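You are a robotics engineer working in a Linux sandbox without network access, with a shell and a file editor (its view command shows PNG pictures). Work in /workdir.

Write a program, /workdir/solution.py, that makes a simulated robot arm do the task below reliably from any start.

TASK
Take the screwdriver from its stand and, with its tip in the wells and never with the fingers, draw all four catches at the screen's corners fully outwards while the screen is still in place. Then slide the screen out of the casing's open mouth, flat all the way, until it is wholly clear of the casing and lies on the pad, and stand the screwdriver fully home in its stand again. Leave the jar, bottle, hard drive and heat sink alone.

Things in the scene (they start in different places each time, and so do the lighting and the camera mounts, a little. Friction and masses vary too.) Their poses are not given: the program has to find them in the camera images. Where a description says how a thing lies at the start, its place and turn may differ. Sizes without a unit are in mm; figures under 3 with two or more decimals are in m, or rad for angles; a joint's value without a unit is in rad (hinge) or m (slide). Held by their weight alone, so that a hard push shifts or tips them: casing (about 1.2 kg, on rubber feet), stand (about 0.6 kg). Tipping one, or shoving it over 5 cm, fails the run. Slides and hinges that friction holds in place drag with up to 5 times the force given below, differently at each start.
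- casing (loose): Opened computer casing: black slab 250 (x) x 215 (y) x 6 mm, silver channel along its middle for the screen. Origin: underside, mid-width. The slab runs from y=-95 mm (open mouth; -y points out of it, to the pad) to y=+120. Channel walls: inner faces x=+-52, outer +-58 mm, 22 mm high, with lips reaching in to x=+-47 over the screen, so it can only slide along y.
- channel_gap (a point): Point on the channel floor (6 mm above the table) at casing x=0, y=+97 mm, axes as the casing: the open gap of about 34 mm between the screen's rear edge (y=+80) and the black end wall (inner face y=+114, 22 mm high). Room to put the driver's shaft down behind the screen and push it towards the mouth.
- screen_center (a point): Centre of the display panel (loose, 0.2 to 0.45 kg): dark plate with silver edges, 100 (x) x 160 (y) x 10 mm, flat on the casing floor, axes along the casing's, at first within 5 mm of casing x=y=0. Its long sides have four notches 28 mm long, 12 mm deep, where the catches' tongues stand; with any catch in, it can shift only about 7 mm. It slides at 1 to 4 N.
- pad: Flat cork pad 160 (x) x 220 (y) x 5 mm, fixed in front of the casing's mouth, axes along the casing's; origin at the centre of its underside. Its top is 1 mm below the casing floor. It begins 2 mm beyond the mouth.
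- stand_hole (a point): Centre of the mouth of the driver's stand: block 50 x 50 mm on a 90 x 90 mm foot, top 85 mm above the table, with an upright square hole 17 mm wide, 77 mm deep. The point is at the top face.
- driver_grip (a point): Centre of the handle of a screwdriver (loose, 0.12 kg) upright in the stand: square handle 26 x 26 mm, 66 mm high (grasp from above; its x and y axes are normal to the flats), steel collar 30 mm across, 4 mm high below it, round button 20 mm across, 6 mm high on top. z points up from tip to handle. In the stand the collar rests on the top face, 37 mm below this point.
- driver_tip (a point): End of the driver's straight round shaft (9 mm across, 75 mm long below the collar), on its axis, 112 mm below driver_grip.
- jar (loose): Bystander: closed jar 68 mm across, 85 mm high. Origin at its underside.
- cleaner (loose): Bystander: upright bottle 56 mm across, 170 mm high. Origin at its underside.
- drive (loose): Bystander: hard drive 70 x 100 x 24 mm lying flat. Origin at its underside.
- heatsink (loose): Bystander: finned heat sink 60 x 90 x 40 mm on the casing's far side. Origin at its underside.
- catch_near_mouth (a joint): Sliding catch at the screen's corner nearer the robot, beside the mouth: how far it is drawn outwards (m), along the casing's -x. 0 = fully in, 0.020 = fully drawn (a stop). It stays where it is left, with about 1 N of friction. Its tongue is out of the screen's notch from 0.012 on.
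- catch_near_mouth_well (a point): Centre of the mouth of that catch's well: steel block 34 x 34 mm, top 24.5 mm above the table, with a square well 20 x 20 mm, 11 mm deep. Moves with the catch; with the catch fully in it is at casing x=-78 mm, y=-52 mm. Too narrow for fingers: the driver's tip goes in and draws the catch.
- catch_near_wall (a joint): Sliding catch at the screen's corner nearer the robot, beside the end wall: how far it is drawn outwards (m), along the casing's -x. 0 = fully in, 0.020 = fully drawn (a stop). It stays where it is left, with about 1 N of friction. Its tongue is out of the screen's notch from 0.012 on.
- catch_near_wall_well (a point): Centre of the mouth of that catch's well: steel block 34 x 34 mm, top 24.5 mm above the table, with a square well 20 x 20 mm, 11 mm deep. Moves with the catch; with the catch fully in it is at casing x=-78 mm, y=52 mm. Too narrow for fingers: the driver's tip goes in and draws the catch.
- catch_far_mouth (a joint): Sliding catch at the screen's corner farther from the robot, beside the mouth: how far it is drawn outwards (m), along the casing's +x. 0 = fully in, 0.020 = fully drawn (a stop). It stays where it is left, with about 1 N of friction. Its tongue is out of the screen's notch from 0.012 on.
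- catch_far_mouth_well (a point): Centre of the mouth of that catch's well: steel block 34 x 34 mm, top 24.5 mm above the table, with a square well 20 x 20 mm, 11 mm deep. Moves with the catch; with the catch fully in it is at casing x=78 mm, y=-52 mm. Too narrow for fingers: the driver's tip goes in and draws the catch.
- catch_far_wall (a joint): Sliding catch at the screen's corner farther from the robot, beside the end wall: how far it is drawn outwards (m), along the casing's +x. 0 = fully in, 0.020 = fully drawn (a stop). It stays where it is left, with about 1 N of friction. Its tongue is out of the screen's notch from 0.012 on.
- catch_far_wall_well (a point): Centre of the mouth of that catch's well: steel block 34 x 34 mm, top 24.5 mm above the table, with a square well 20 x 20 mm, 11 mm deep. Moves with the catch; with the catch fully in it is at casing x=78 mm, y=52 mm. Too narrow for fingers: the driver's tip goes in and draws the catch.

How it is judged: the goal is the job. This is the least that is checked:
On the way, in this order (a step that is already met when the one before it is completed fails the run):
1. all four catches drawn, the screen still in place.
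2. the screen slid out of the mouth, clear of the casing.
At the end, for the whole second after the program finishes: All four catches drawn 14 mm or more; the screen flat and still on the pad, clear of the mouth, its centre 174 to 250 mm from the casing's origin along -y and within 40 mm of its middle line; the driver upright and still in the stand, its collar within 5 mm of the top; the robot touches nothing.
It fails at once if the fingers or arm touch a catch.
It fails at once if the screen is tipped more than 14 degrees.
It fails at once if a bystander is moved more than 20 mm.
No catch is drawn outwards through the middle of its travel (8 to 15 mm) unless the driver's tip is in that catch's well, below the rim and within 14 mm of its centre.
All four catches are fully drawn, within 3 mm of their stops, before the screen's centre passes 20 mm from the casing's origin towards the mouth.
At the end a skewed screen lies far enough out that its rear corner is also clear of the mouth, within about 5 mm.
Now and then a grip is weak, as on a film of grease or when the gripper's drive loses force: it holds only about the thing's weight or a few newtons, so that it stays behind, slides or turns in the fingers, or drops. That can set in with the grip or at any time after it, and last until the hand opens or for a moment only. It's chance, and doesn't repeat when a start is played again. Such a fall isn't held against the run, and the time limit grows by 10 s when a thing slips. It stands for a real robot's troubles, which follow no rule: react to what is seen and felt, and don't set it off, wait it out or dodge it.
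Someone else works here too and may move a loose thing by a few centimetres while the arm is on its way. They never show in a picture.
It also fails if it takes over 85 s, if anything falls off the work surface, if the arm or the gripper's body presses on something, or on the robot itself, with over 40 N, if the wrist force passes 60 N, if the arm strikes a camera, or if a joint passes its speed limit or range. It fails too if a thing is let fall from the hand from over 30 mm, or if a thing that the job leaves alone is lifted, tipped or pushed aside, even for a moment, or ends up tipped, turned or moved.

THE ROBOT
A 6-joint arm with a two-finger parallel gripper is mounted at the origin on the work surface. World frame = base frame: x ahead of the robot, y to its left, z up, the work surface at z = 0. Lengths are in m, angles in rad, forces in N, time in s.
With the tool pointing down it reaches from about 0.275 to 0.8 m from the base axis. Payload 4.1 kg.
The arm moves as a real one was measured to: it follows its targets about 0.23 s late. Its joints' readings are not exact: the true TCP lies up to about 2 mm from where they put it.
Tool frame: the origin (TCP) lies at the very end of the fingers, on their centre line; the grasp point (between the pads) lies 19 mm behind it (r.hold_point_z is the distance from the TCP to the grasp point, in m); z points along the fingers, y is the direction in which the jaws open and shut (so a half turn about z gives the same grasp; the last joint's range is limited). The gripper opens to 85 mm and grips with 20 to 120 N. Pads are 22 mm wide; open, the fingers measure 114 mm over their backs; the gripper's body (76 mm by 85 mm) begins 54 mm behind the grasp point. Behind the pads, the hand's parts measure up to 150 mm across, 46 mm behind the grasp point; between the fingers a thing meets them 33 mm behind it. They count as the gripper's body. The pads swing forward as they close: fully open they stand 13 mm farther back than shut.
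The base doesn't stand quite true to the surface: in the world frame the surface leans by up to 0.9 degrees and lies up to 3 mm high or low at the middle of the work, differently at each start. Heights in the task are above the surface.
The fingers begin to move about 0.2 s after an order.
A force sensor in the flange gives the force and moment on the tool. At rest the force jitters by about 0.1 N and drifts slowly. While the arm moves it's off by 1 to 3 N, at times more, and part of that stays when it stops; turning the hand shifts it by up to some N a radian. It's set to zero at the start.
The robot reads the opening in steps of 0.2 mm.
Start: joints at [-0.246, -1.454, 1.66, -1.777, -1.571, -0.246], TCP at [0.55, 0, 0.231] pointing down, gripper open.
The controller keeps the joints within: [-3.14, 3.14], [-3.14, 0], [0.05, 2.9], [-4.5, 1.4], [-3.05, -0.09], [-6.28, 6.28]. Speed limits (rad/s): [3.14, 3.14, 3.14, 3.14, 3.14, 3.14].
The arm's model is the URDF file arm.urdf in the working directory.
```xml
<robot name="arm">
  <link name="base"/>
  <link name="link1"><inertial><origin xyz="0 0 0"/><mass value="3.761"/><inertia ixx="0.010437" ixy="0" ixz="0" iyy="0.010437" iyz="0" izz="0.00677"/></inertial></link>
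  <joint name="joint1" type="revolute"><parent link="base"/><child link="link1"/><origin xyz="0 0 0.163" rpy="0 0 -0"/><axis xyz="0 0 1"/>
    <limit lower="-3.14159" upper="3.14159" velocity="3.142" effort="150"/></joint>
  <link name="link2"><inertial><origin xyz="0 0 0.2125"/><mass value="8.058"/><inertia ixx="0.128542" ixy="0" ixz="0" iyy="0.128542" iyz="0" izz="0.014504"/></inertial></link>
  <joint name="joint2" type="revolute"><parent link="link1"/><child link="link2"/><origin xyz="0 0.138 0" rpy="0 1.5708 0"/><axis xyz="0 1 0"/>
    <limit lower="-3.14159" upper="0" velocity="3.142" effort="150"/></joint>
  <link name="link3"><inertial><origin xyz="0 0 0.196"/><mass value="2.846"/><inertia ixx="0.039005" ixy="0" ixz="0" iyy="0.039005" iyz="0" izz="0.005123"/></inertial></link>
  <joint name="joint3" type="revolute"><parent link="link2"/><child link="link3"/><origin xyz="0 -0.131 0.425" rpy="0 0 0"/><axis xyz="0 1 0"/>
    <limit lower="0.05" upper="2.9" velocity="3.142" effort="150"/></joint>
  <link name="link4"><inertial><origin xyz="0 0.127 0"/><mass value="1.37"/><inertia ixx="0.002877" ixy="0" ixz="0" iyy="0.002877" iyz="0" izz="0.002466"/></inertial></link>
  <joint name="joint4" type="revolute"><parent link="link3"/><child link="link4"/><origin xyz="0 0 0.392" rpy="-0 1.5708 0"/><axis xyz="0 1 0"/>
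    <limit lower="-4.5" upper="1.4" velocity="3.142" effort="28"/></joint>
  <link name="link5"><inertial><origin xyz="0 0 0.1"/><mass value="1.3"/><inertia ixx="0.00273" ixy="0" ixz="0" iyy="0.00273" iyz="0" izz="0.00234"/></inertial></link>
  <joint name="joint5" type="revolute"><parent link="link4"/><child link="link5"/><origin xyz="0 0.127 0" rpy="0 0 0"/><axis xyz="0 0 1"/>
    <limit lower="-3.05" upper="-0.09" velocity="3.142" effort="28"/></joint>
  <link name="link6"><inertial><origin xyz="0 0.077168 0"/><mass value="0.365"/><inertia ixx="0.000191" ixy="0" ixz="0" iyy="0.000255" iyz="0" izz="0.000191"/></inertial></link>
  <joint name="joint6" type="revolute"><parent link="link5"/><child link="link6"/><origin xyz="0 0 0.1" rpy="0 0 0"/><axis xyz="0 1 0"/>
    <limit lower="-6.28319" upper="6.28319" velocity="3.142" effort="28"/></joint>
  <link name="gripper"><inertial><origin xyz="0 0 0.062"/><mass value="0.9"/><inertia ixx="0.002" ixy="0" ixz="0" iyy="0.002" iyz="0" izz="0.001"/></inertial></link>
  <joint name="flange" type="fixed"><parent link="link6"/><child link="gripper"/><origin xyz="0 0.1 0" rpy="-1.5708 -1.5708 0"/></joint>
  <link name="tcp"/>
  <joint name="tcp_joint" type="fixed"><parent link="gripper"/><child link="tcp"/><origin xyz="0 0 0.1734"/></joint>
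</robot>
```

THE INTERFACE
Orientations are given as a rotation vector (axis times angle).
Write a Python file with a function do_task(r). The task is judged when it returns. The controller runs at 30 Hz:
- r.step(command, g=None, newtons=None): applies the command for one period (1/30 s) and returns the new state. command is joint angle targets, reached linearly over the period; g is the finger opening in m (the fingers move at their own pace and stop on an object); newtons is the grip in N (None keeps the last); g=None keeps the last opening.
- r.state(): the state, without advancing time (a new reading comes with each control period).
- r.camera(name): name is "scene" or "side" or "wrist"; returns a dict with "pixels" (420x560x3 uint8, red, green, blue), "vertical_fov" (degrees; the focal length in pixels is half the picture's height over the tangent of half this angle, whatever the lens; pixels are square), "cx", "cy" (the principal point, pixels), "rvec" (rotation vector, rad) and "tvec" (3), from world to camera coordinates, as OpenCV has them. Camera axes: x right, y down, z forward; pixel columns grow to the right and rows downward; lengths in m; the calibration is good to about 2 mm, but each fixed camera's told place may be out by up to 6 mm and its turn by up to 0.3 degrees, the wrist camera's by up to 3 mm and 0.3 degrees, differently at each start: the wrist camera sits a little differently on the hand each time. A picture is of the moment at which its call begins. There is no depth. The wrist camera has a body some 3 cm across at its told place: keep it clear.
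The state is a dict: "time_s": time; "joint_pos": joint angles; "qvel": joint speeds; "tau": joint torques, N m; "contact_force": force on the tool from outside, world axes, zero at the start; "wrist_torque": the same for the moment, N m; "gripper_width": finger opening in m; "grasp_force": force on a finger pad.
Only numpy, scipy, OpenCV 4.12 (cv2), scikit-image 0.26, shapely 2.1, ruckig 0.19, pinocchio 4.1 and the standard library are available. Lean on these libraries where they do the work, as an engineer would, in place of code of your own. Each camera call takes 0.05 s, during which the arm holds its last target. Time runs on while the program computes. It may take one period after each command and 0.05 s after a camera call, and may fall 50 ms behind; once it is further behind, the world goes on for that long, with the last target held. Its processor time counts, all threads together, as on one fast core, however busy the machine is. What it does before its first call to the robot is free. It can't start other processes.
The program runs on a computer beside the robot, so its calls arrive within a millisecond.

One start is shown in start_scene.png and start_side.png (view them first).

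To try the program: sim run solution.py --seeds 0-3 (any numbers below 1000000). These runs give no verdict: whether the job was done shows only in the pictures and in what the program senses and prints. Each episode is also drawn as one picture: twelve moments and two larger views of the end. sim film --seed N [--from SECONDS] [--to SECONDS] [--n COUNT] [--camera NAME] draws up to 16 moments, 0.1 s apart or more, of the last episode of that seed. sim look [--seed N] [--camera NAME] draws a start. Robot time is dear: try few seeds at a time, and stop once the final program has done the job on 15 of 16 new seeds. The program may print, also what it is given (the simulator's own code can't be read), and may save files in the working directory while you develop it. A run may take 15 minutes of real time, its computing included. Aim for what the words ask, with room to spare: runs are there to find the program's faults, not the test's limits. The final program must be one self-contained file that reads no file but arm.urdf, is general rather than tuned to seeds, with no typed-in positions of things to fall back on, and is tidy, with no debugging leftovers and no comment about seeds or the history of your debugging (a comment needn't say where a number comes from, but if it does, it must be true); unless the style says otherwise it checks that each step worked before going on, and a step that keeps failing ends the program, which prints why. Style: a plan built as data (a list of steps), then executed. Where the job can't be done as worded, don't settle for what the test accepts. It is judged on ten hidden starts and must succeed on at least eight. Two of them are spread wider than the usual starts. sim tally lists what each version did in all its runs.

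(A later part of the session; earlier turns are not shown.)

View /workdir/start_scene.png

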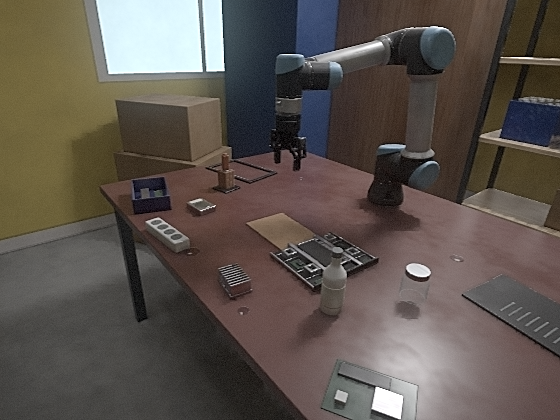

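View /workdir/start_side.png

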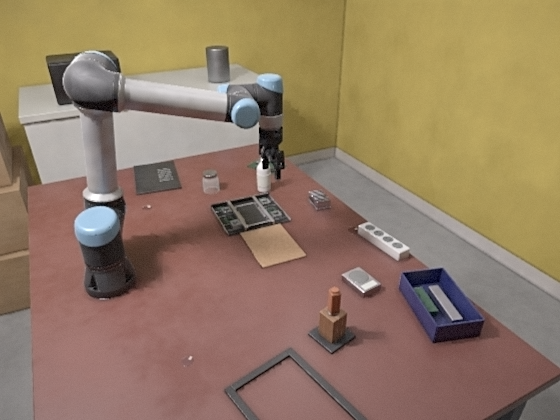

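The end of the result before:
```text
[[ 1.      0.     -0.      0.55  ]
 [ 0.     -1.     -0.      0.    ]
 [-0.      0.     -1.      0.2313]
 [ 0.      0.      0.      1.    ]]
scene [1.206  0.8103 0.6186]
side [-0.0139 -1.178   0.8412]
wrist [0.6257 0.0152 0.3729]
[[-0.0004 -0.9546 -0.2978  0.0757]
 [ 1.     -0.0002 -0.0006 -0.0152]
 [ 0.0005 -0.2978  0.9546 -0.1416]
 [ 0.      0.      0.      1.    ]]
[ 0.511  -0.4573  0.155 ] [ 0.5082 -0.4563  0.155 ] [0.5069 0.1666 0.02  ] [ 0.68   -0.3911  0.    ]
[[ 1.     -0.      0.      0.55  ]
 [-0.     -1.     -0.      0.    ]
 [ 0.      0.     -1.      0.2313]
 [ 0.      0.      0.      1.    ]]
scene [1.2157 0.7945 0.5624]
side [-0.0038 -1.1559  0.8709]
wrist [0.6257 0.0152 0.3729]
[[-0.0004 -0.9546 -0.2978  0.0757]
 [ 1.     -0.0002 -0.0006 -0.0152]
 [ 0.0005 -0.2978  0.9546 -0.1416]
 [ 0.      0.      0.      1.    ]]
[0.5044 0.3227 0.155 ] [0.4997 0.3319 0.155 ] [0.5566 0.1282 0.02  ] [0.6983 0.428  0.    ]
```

```bash
cd /workdir; cat > probe1.py <<'E'
import pickle,numpy as np,os,cv2,pinocchio as pin
m=pin.buildModelFromUrdf('arm.urdf');D=m.createData();f=m.getFrameId('tcp')
def fk(q):
    pin.framesForwardKinematics(m,D,q);return D.oMf[f].copy()
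def down(a):
    c,s=np.cos(a),np.sin(a);return np.array([[c,s,0],[s,-c,0],[0,0,-1.]])
def ik(p,a,q):
    G=pin.SE3(down(a),np.array(p))
    for i in range(20):
        e=pin.log6(fk(q).actInv(G)).vector
        if abs(e).max()<1e-6:break
        q=q+np.linalg.solve(pin.computeFrameJacobian(m,D,q,f),e)
    return q
def do_task(r):
    S=r.state();st=dict(q=S['joint_pos'].copy(),x=np.r_[fk(S['joint_pos']).translation,0.]);out=[];log=[]
    w=r.camera('scene');seed=0 if w['rvec'][0]<.77 else 1
    def step(**k):
        s=r.step(st['q'],**k);log.append((s,st['q'].copy()));return s
    def go(x,T=None):
        x=np.array(x,float);a=st['x'];T=T or max(.5,np.linalg.norm(x[:3]-a[:3])/.3,abs(x[3]-a[3])/1.2);n=int(T*30)
        for i in range(1,n+1):
            u=i/n;u=u**3*(10-15*u+6*u*u);y=a+(x-a)*u;st['q']=ik(y[:3],y[3],st['q']);step()
        st['x']=x
        for i in range(15):step()
    def snap(n):
        s=r.state();out.append((n,s,r.camera('wrist')))
    cas=[(0.507,0.167),(0.557,0.128)][seed];sd=[(0.510,-0.457),(0.502,0.327)][seed]
    for z,a in((.25,0),(.25,1.57),(.15,1.57),(.15,0),(.15,-1.57)):
        go([*cas,z,a]);snap('cas')
    go([*cas,.28,0])
    for z,a in((.28,0),(.2,0),(.2,1.57),(.2,-1.57),(.17,0)):
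        go([*sd,z,a]);snap('stand')
    pickle.dump((out,log),open(f'data/views{seed}.pkl','wb'))
E
sim run probe1.py --seeds 0-1; python -c "
import cv2,numpy as np,pickle
for s in (0,1):
  o,_=pickle.load(open(f'data/views{s}.pkl','rb'))
  I=[k['pixels'][...,::-1] for n,_,k in o];I+=[I[0]*0]*2
  cv2.imwrite(f'm{s}.png',np.vstack([np.hstack(I[i*3:i*3+3]) for i in range(4)]))"
```

View /workdir/m0.png

View /workdir/m1.png

```text
seed 0: ran (21.38 s)
  peaks (forces smoothed over 0.04 s; joint_speed as a share of its limit): {'wrist_N': 2.27, 'joint_speed': 0.7}
seed 1: ran (19.92 s)
  peaks (forces smoothed over 0.04 s; joint_speed as a share of its limit): {'wrist_N': 2.13, 'joint_speed': 0.7}
seed 0 drawn, picture: /workdir/pics/film_4_0.png
seed 1 drawn, picture: /workdir/pics/film_4_1.png
2 run
```

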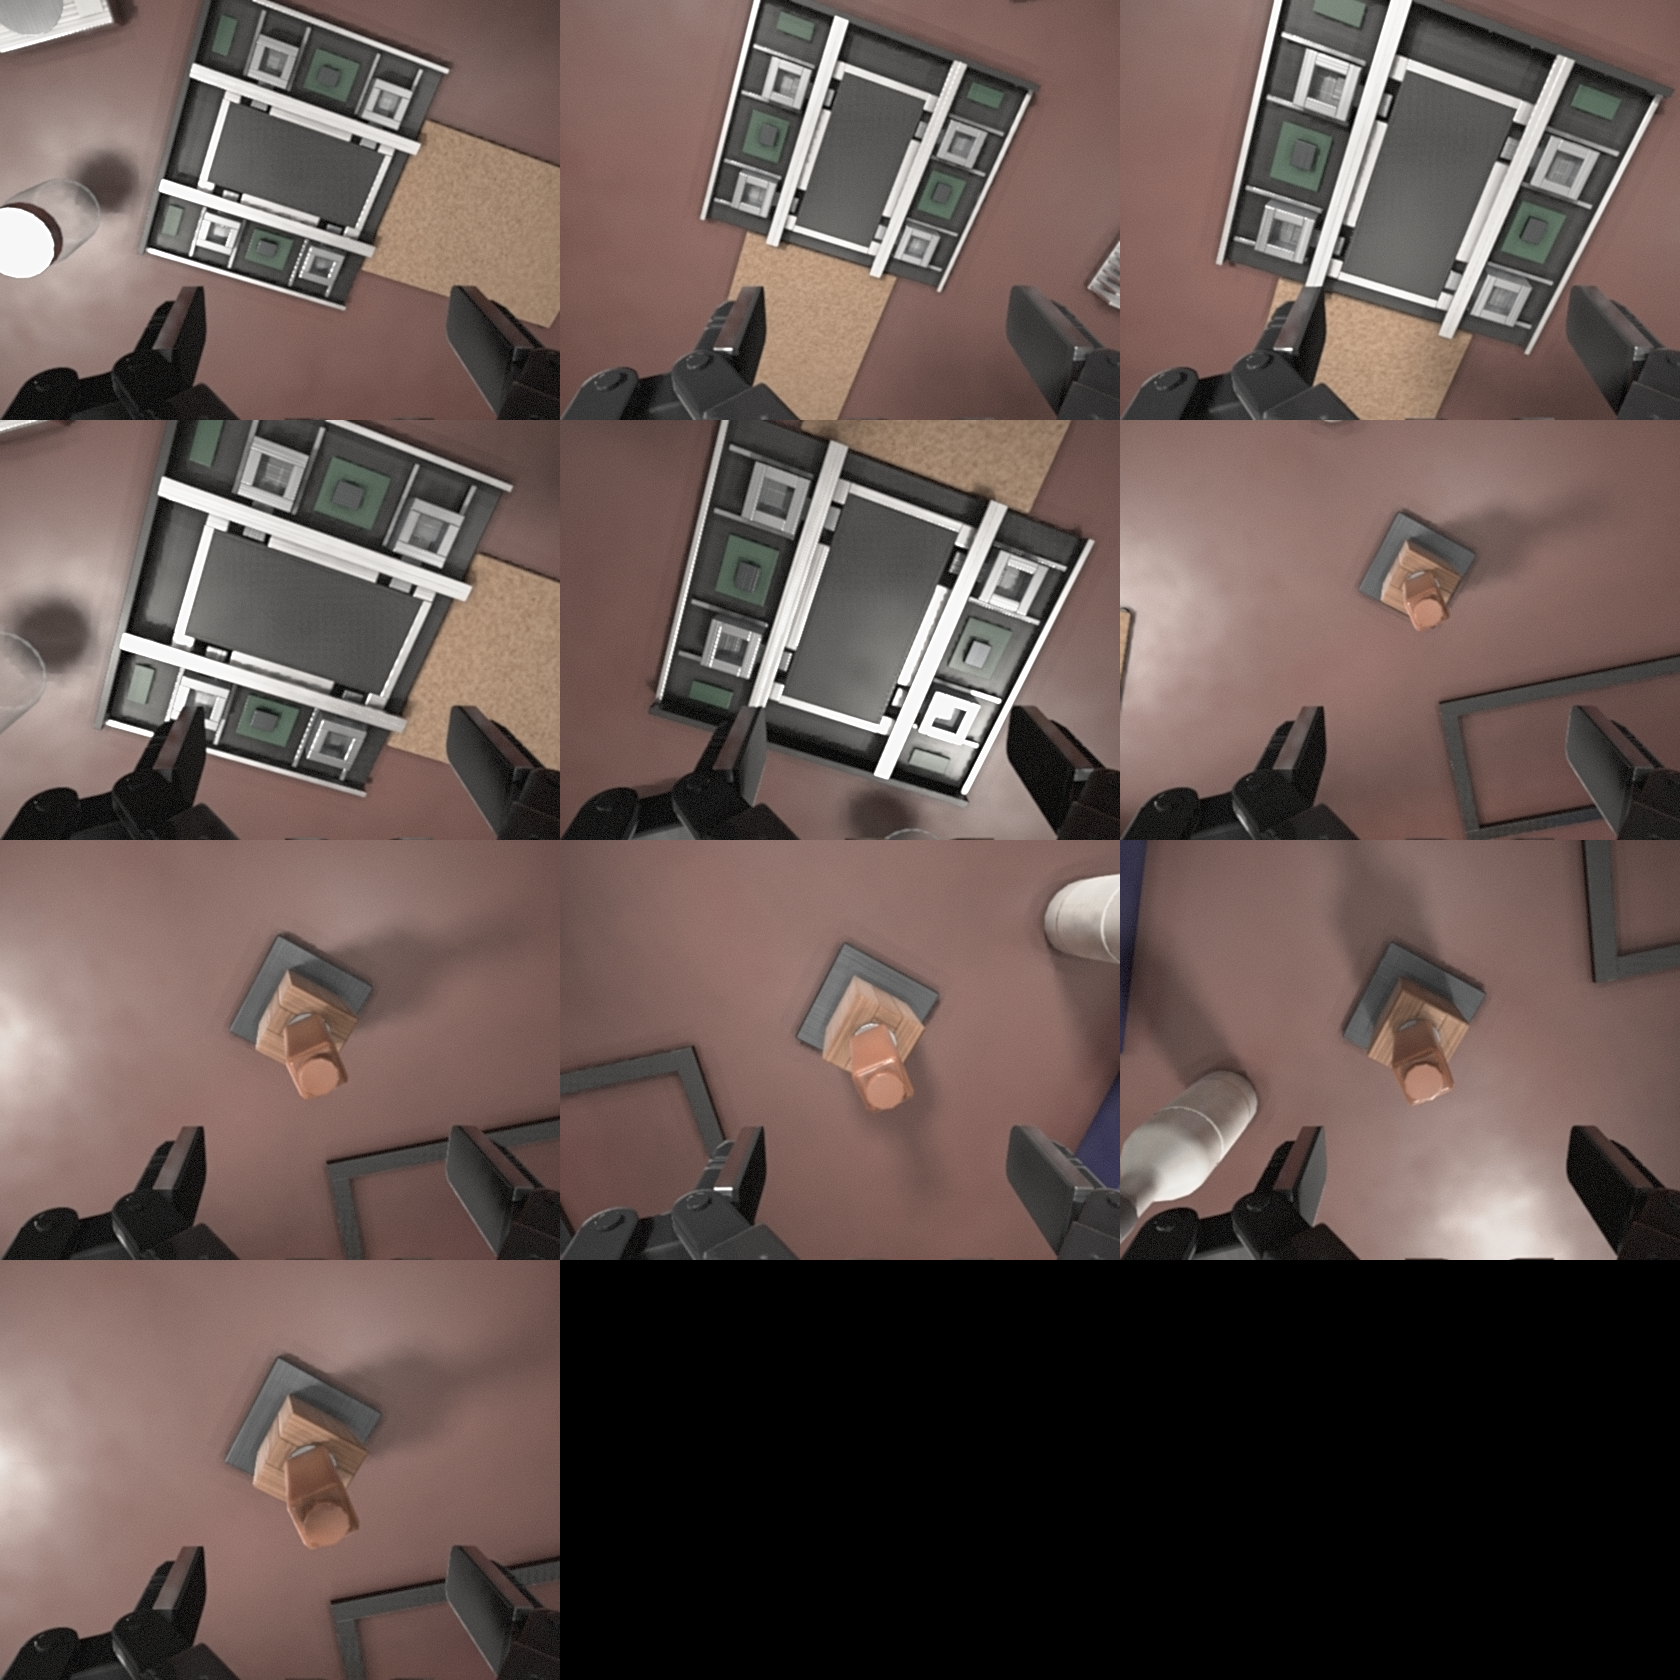

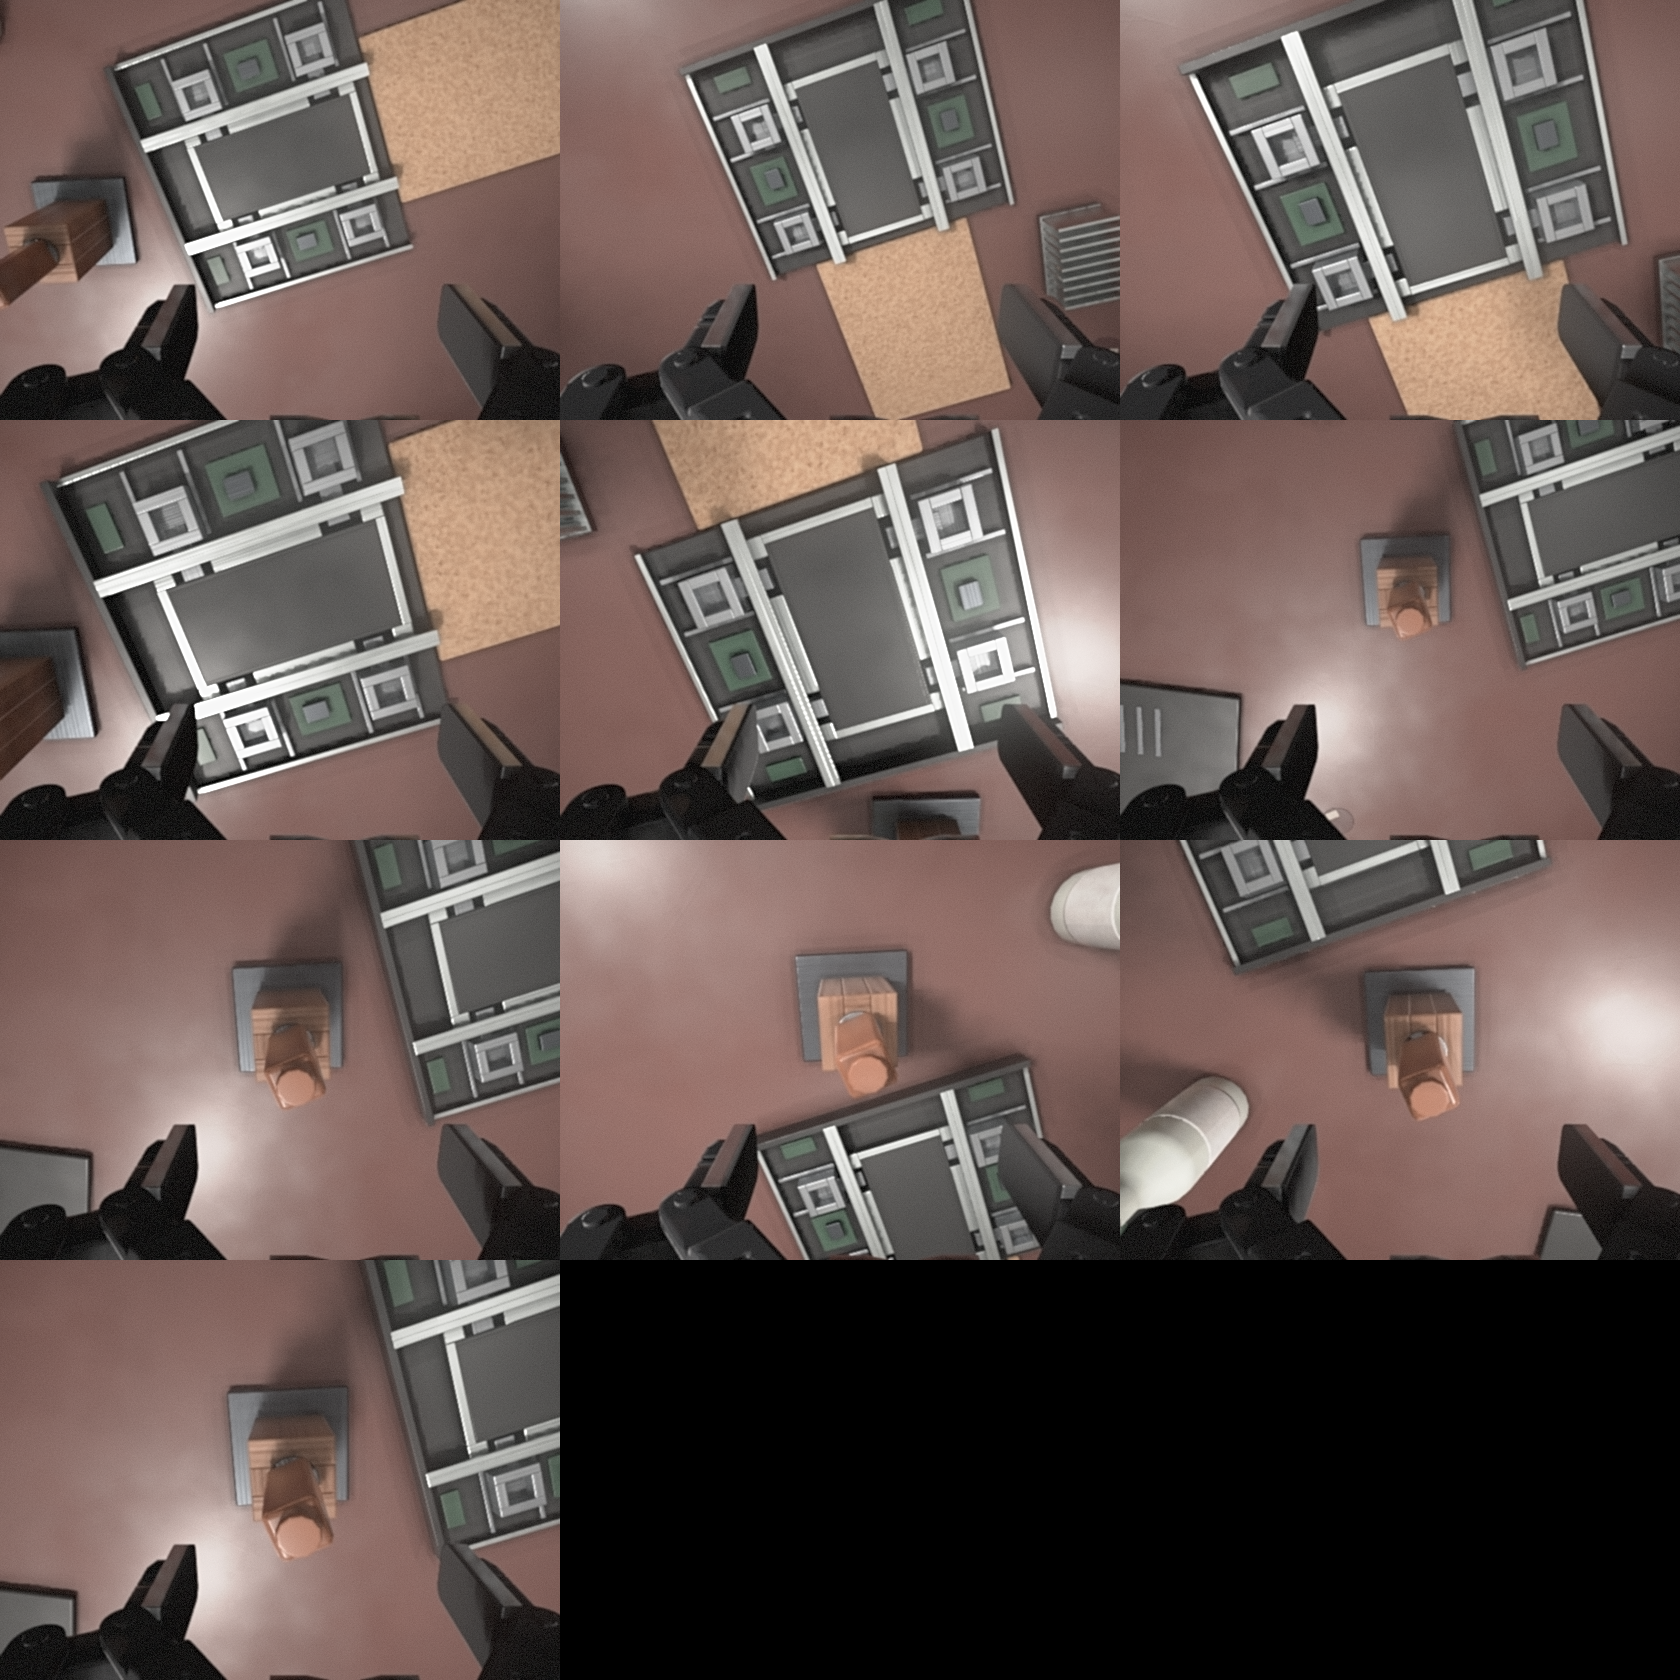

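```bash
cd /workdir; python -c "
import cv2,numpy as np,pickle
T=[]
for s in (0,1):
  o,log=pickle.load(open(f'data/views{s}.pkl','rb'))
  T.append(np.hstack([cv2.resize(o[i][2]['pixels'][90:310,210:390,::-1],None,fx=2.6,fy=2.6,interpolation=cv2.INTER_CUBIC) for i in (6,7,8,9)]))
cv2.imwrite('m0.png',np.vstack(T))
cv2.imwrite('m1.png',cv2.resize(o[4][2]['pixels'][...,::-1],None,fx=3,fy=3,interpolation=cv2.INTER_CUBIC))
np.set_printoptions(precision=4,suppress=True,linewidth=150)
for s,q in log[20:130:2]: print(round(s['time_s'],2),q[[0,5]],(s['joint_pos']-q)[[0,1,5]],s['contact_force'].round(1),s['wrist_torque'].round(2))
for n,s,k in o: print(s['contact_force'].round(1),s['wrist_torque'].round(2))
"; python -c "import matplotlib"
```

View /workdir/m0.png

View /workdir/m1.png

```text
0.75 [-0.0108 -0.0108] [-0.02   -0.0051 -0.0208] [ 0.1  1.3 -1. ] [ 0.12  0.01 -0.  ]
0.82 [-0.0108 -0.0108] [-0.0115 -0.003  -0.0121] [-0.1  0.8 -0.3] [ 0.08 -0.    0.01]
0.88 [-0.0108 -0.0108] [-0.0065 -0.0017 -0.007 ] [-0.1  0.3 -0.1] [0.04 0.   0.01]
0.95 [-0.0108 -0.0108] [-0.0037 -0.001  -0.004 ] [ 0.   0.2 -0. ] [ 0.03 -0.    0.01]
1.02 [-0.0108 -0.0108] [-0.0021 -0.0005 -0.0022] [0.  0.  0.3] [0.01 0.   0.  ]
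1.13 [-0.0108 -0.011 ] [-0.0008 -0.0002 -0.0006] [-0.  -0.2  0.1] [ 0.    0.   -0.02]
1.2 [-0.0108 -0.0171] [-0.0004 -0.0001  0.0058] [-0.1 -0.1  0. ] [-0.01 -0.   -0.01]
1.27 [-0.0108 -0.0378] [-0.0002 -0.      0.0258] [ 0.1 -0.3  0.5] [0.   0.02 0.  ]
1.33 [-0.0108 -0.0789] [-0.0001 -0.      0.0623] [ 0.2 -0.1  0.4] [-0.    0.    0.01]
1.4 [-0.0108 -0.1431] [-0.0001 -0.      0.1137] [ 0.2 -0.3  0.3] [ 0.   -0.   -0.01]
1.47 [-0.0108 -0.2308] [-0.     -0.      0.1756] [ 0.4  0.2 -0.3] [ 0.   -0.01 -0.  ]
1.53 [-0.0108 -0.3403] [-0.      0.      0.2424] [0.1 0.4 0.2] [-0.    0.02  0.01]
1.6 [-0.0108 -0.468 ] [-0.      0.      0.3083] [ 0.1  0.8 -0.8] [0.   0.   0.01]
1.67 [-0.0108 -0.6091] [-0.      0.      0.3679] [ 0.   0.9 -0.2] [-0.  0. -0.]
1.73 [-0.0108 -0.7581] [-0.     -0.      0.4163] [ 0.8  1.1 -0.2] [ 0.   -0.01  0.01]
1.8 [-0.0108 -0.9086] [-0.      0.      0.4501] [0.5 1.5 0.7] [0.02 0.01 0.02]
1.87 [-0.0108 -1.0543] [-0.      0.      0.4666] [1.  1.7 1.7] [0.01 0.   0.01]
1.93 [-0.0108 -1.1894] [-0.      0.      0.4648] [ 2.3  2.2 -0.4] [0.02 0.   0.02]
2.0 [-0.0108 -1.3085] [0.     0.     0.4444] [ 1.5  2.4 -0.3] [-0.    0.01  0.02]
2.07 [-0.0108 -1.4075] [-0.     0.     0.407] [ 1.1  2.9 -0.3] [ 0.   -0.01  0.02]
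2.13 [-0.0108 -1.4835] [-0.      0.      0.3551] [ 0.5  4.2 -0.2] [0.02 0.   0.02]
2.2 [-0.0108 -1.536 ] [-0.      0.      0.2928] [ 2.   4.  -0.8] [ 0.01 -0.02  0.03]
2.27 [-0.0108 -1.5663] [-0.      0.      0.2253] [1.8 3.9 0.4] [0.02 0.01 0.02]
2.33 [-0.0108 -1.5788] [-0.      0.      0.1592] [1.1 4.1 0.1] [0.03 0.   0.02]
2.4 [-0.0108 -1.5808] [-0.     -0.      0.1026] [1.  4.2 0.5] [0.04 0.01 0.02]
2.47 [-0.0108 -1.5808] [-0.      0.      0.0625] [ 0.8  4.2 -0.2] [0.03 0.02 0.02]
2.53 [-0.0108 -1.5808] [0.    0.    0.037] [ 0.7  5.  -0. ] [0.02 0.01 0.04]
2.6 [-0.0108 -1.5808] [-0.      0.      0.0215] [ 0.7  4.8 -0.4] [ 0.02 -0.    0.02]
2.67 [-0.0108 -1.5808] [-0.     -0.      0.0124] [ 0.8  4.7 -0. ] [0.03 0.01 0.03]
2.73 [-0.0108 -1.5808] [0.     0.     0.0071] [ 0.5  4.8 -0.3] [0.01 0.01 0.03]
2.8 [-0.0108 -1.5808] [-0.     0.     0.004] [ 0.6  4.8 -0.2] [0.02 0.   0.02]
2.87 [-0.0108 -1.5808] [-0.      0.      0.0023] [ 0.5  5.1 -0.1] [ 0.02 -0.01  0.  ]
2.98 [-0.0108 -1.5808] [-0.     -0.0001  0.0008] [ 0.4  4.9 -0.2] [ 0.02 -0.01  0.01]
3.05 [-0.0108 -1.5808] [-0.     -0.0022  0.0005] [ 0.6  4.8 -0.1] [ 0.03 -0.    0.01]
3.12 [-0.0108 -1.5808] [-0.     -0.0085  0.0003] [0.9 4.8 0.7] [0.04 0.01 0.01]
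3.18 [-0.0108 -1.5808] [ 0.     -0.0196  0.0002] [0.7 5.1 1.7] [0.04 0.01 0.02]
3.25 [-0.0108 -1.5808] [ 0.     -0.0326  0.0001] [1.3 5.6 1.2] [ 0.02 -0.    0.  ]
3.32 [-0.0108 -1.5808] [ 0.     -0.0409  0.    ] [0.4 5.2 1.1] [0.04 0.   0.01]
3.38 [-0.0108 -1.5808] [ 0.     -0.0393  0.    ] [0.7 4.  0. ] [ 0.04 -0.02  0.01]
3.45 [-0.0108 -1.5808] [-0.     -0.0288  0.    ] [ 0.8  5.4 -0.1] [ 0.04 -0.03  0.  ]
3.52 [-0.0108 -1.5808] [-0.     -0.0182  0.    ] [-0.4  5.1 -1. ] [0.04 0.   0.01]
3.58 [-0.0108 -1.5808] [-0.     -0.0109 -0.    ] [ 0.4  4.9 -1.6] [0.04 0.01 0.02]
3.65 [-0.0108 -1.5808] [-0.     -0.0064 -0.    ] [ 0.6  5.  -1. ] [ 0.03 -0.    0.01]
3.72 [-0.0108 -1.5808] [-0.     -0.0036 -0.    ] [ 0.7  5.  -0.3] [0.04 0.   0.01]
3.78 [-0.0108 -1.5808] [-0.    -0.002 -0.   ] [ 0.8  5.4 -0.1] [0.04 0.01 0.01]
3.85 [-0.0108 -1.5808] [-0.     -0.0011 -0.    ] [ 0.8  5.5 -0.2] [0.04 0.01 0.  ]
3.92 [-0.0108 -1.5808] [-0.     -0.0006 -0.    ] [0.5 5.5 0.2] [ 0.04 -0.01  0.01]
4.03 [-0.0108 -1.5805] [-0.     -0.0002 -0.0003] [0.7 4.9 0.3] [ 0.03 -0.01  0.02]
4.1 [-0.0108 -1.5744] [-0.     -0.0001 -0.0063] [0.5 5.2 0. ] [0.04 0.   0.02]
4.17 [-0.0108 -1.5537] [ 0.     -0.0001 -0.0261] [0.4 5.2 0.1] [0.03 0.   0.02]
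4.23 [-0.0108 -1.5127] [-0.     -0.     -0.0625] [0.8 4.8 0.3] [ 0.03 -0.    0.02]
4.3 [-0.0108 -1.4485] [ 0.     -0.     -0.1138] [0.7 5.2 0.3] [ 0.03 -0.    0.02]
4.37 [-0.0108 -1.3607] [-0.     -0.     -0.1756] [0.9 4.7 0.8] [ 0.04 -0.01  0.01]
4.43 [-0.0108 -1.2513] [-0.     -0.     -0.2424] [1.  4.5 0.5] [0.02 0.   0.02]
4.5 [-0.0108 -1.1236] [-0.     -0.     -0.3084] [1.3 4.9 1.1] [0.03 0.01 0.02]
[-0.1 -0.3  0.2] [ 0.01 -0.01  0.01]
[ 0.6  4.8 -0.4] [0.03 0.   0.01]
[0.7 5.  0.1] [ 0.03 -0.    0.  ]
[-0.   0.1  0.5] [-0.01 -0.01  0.  ]
[-4.8  0.7  0.4] [ 0.    0.03 -0.08]
[0.2 0.  0.1] [0.02 0.   0.  ]
[ 0.1 -0.2  0.2] [-0.   -0.02 -0.  ]
[1.  5.1 0.6] [ 0.03 -0.    0.02]
[-4.8  1.1  0.5] [ 0.    0.03 -0.07]
[-0.2  0.1  0.7] [-0.01 -0.    0.  ]
Traceback (most recent call last):
  File "<string>", line 1, in <module>
    import matplotlib
ModuleNotFoundError: No module named 'matplotlib'
```

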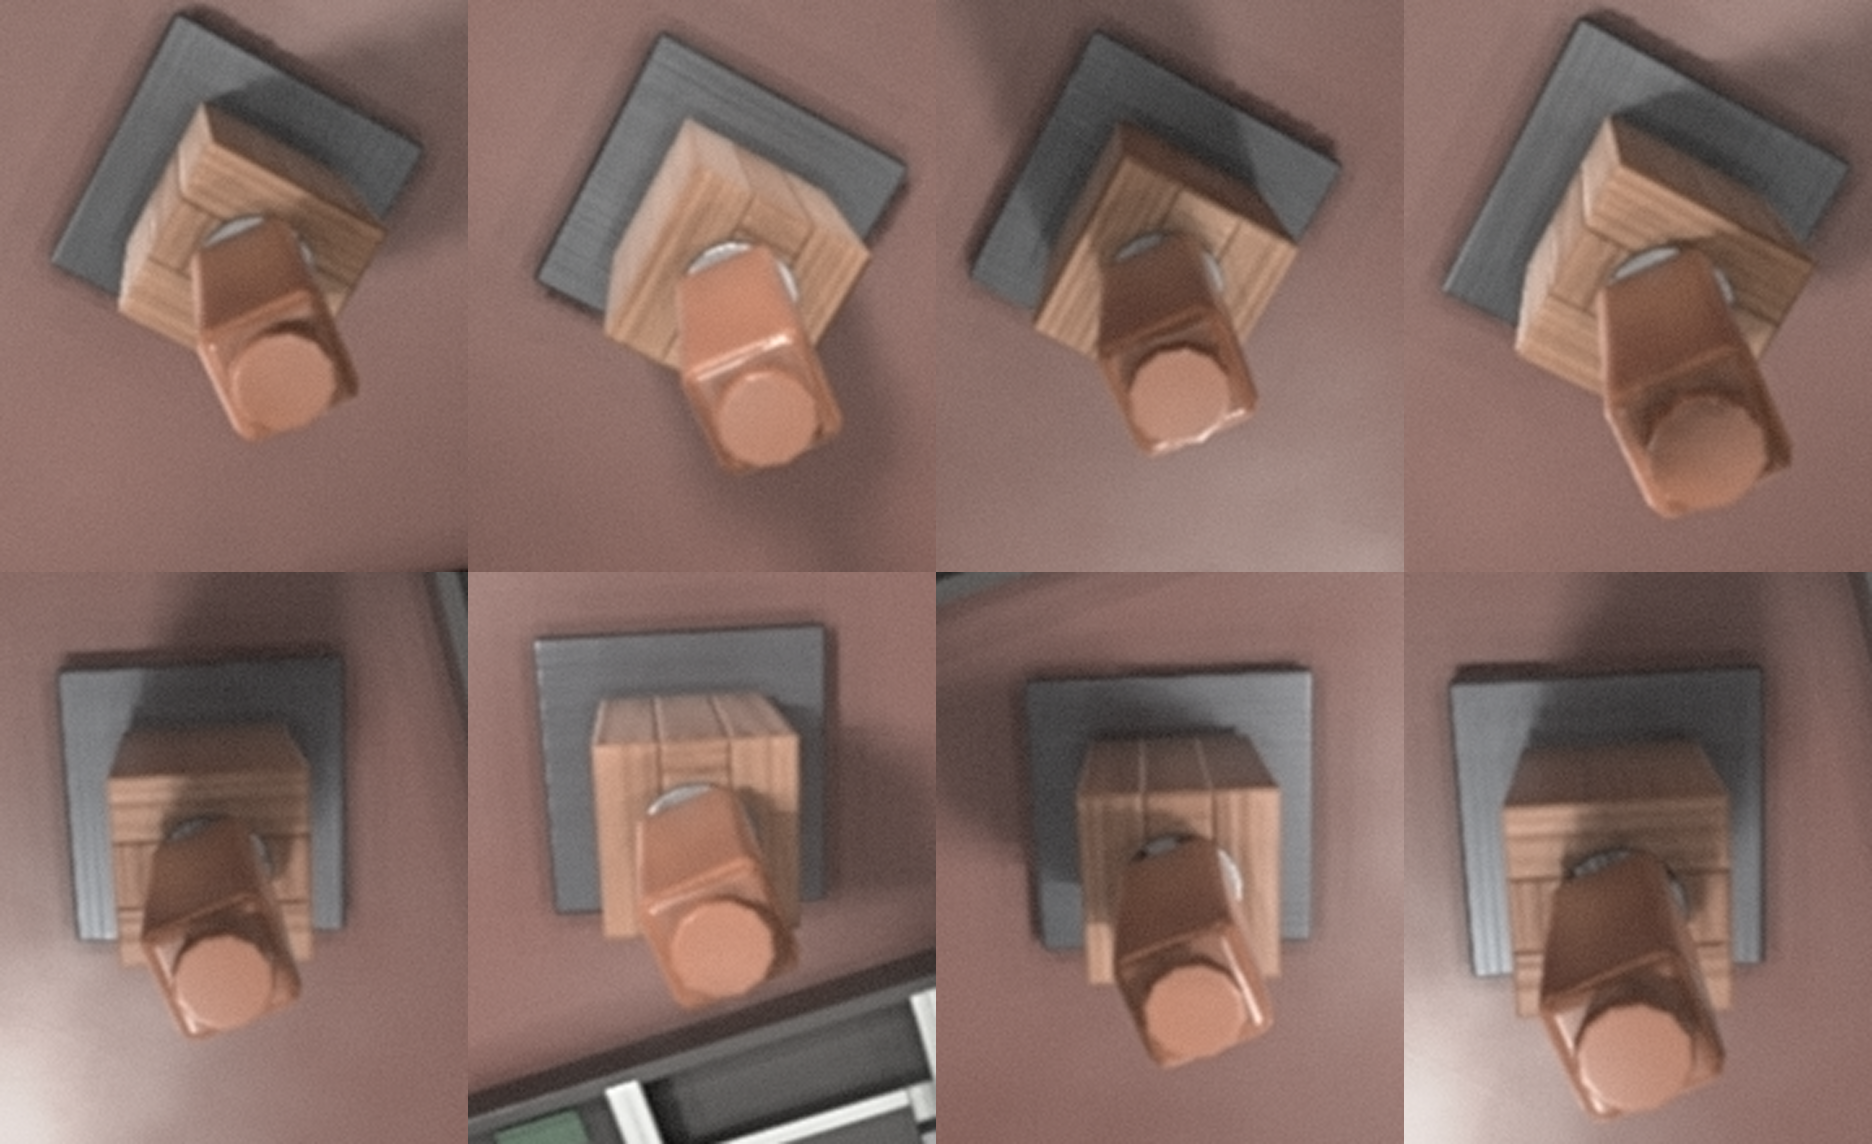

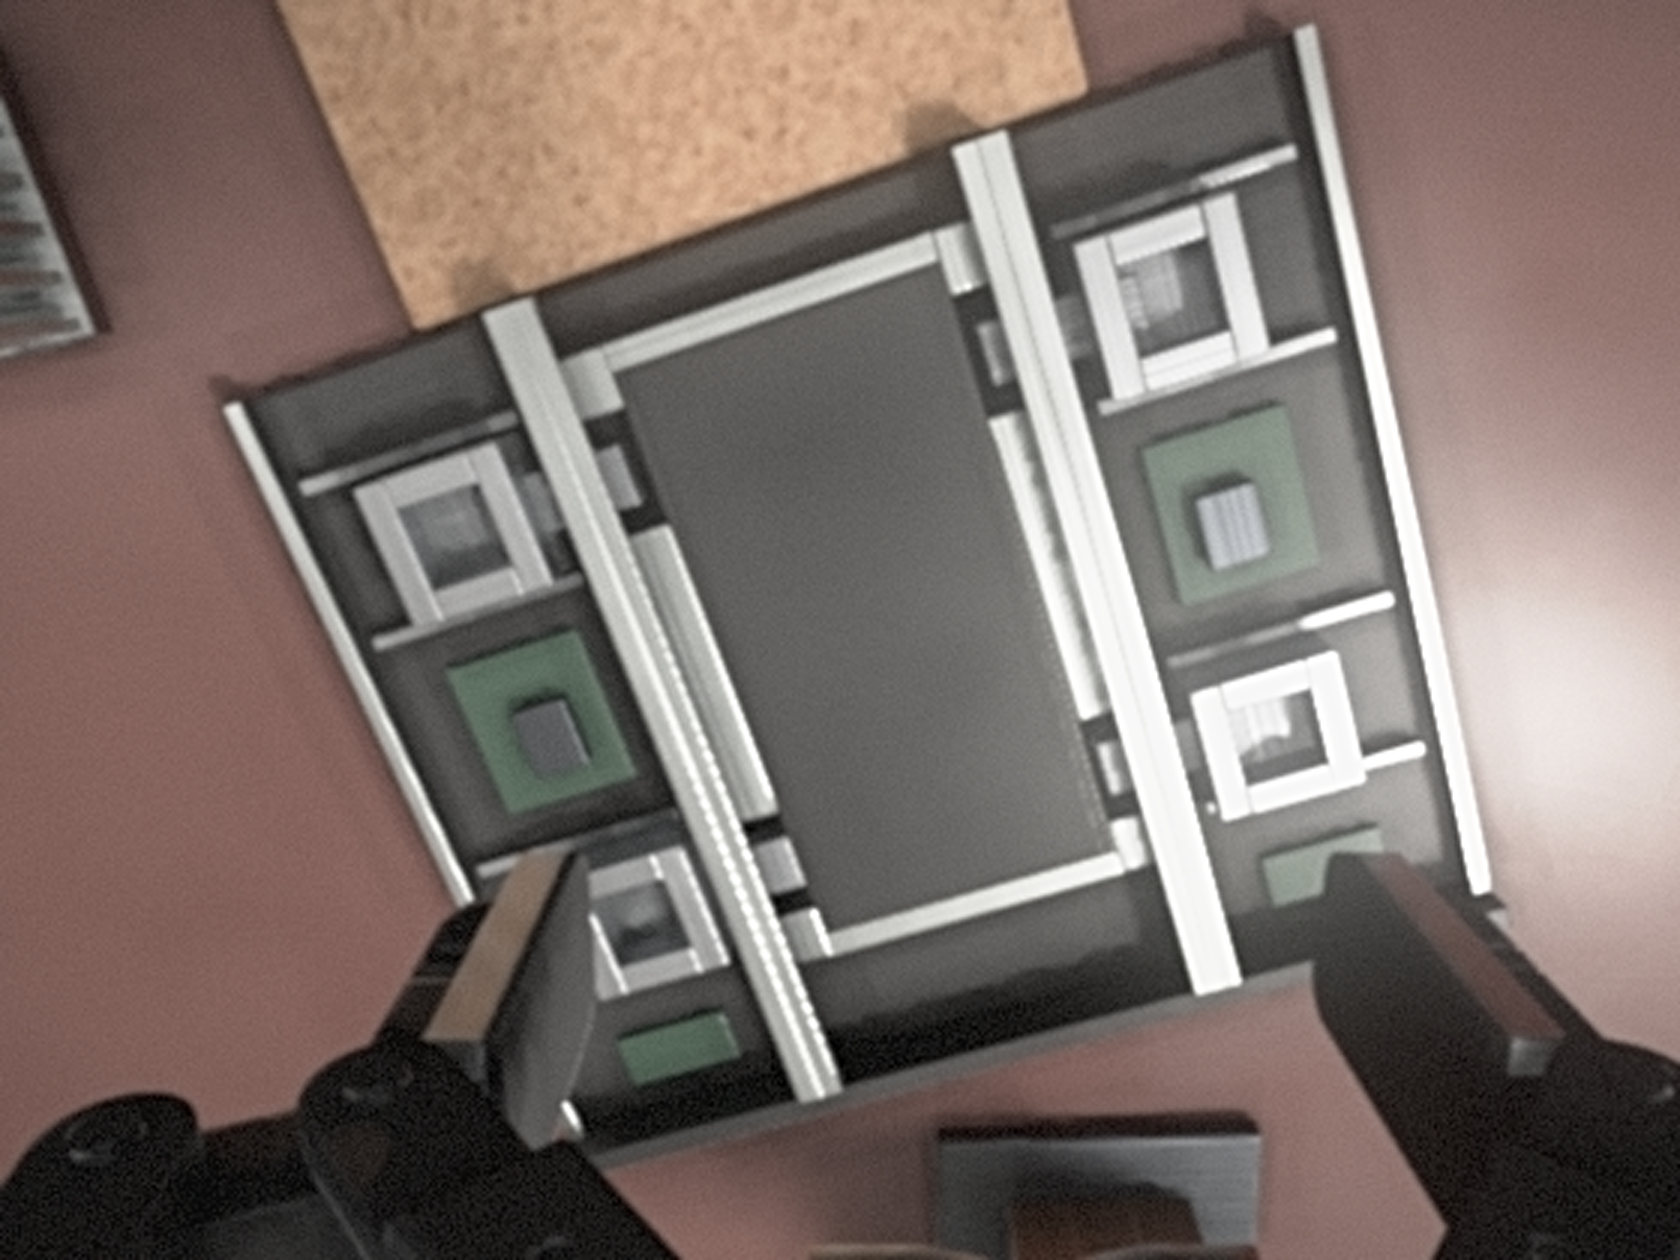

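```bash
cd /workdir; cat > vis0.py <<'E'
import numpy as np,cv2,pickle,time
from scipy.optimize import least_squares
from scipy.spatial.transform import Rotation as Rot
np.set_printoptions(precision=4,suppress=True,linewidth=160)
def pose(v):
    T=np.eye(4);T[:3,:3]=cv2.Rodrigues(np.array(v[3:6],float))[0];T[:3,3]=v[:3];return T
def P(k,m=np.zeros(6)):
    f=210/np.tan(np.radians(k['vertical_fov']/2))
    return np.array([[f,0,k['cx']],[0,f,k['cy']],[0,0,1]])@(pose(m)@pose(np.r_[k['tvec'],k['rvec']]))[:3]
def rect(k,T,z,res=.0004,h=.14):
    M=P(k)@T;H=np.c_[M[:,0]*res,-M[:,1]*res,M@[-h,h,z,1]];n=int(2*h/res)
    return cv2.warpPerspective(k['pixels'][...,::-1],H,(n,n),flags=cv2.INTER_CUBIC|cv2.WARP_INVERSE_MAP)
if __name__=='__main__':
    o,_=pickle.load(open('data/views1.pkl','rb'))
    def hit(k,uv,z):
        M=P(k);H=np.c_[M[:,0],M[:,1],M@[0,0,z,1]];p=np.linalg.solve(H,[*uv,1]);return p[:2]/p[2]
    k=o[4][2]
    e=np.array([hit(k,(np.array(u)+.5)/3-.5,.022) for u in((506,306),(980,140),(818,1094),(1218,988))]);print(e,np.linalg.norm(e[0]-e[1]),np.linalg.norm(e[2]-e[3]),np.linalg.norm(e[0]-e[2]))
    y=e[2:].mean(0)-e[:2].mean(0);y/=np.linalg.norm(y);c=e[:2].mean(0)+.095*y
    T=pose([*c,0,0,0,np.arctan2(y[1],y[0])-np.pi/2]);print(T)
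    I=[rect(o[i][2],T,.022) for i in range(5)]+[rect(o[2][2],T,.007)]
    for im in I:
        for t in range(0,700,50):cv2.line(im,(t,0),(t,8),(0,255,255));cv2.line(im,(0,t),(8,t),(0,255,255))
    cv2.imwrite('m0.png',np.vstack([np.hstack(I[:3]),np.hstack(I[3:])]))
E
python vis0.py
```

View /workdir/m0.png

```text
[[0.6442 0.0671]
 [0.5453 0.0341]
 [0.5793 0.2647]
 [0.4788 0.2328]] 0.10424514337381176 0.10542150408117879 0.20799901513894764
[[ 0.9491 -0.3149  0.      0.5648]
 [ 0.3149  0.9491  0.      0.1408]
 [ 0.      0.      1.      0.    ]
 [ 0.      0.      0.      1.    ]]
```

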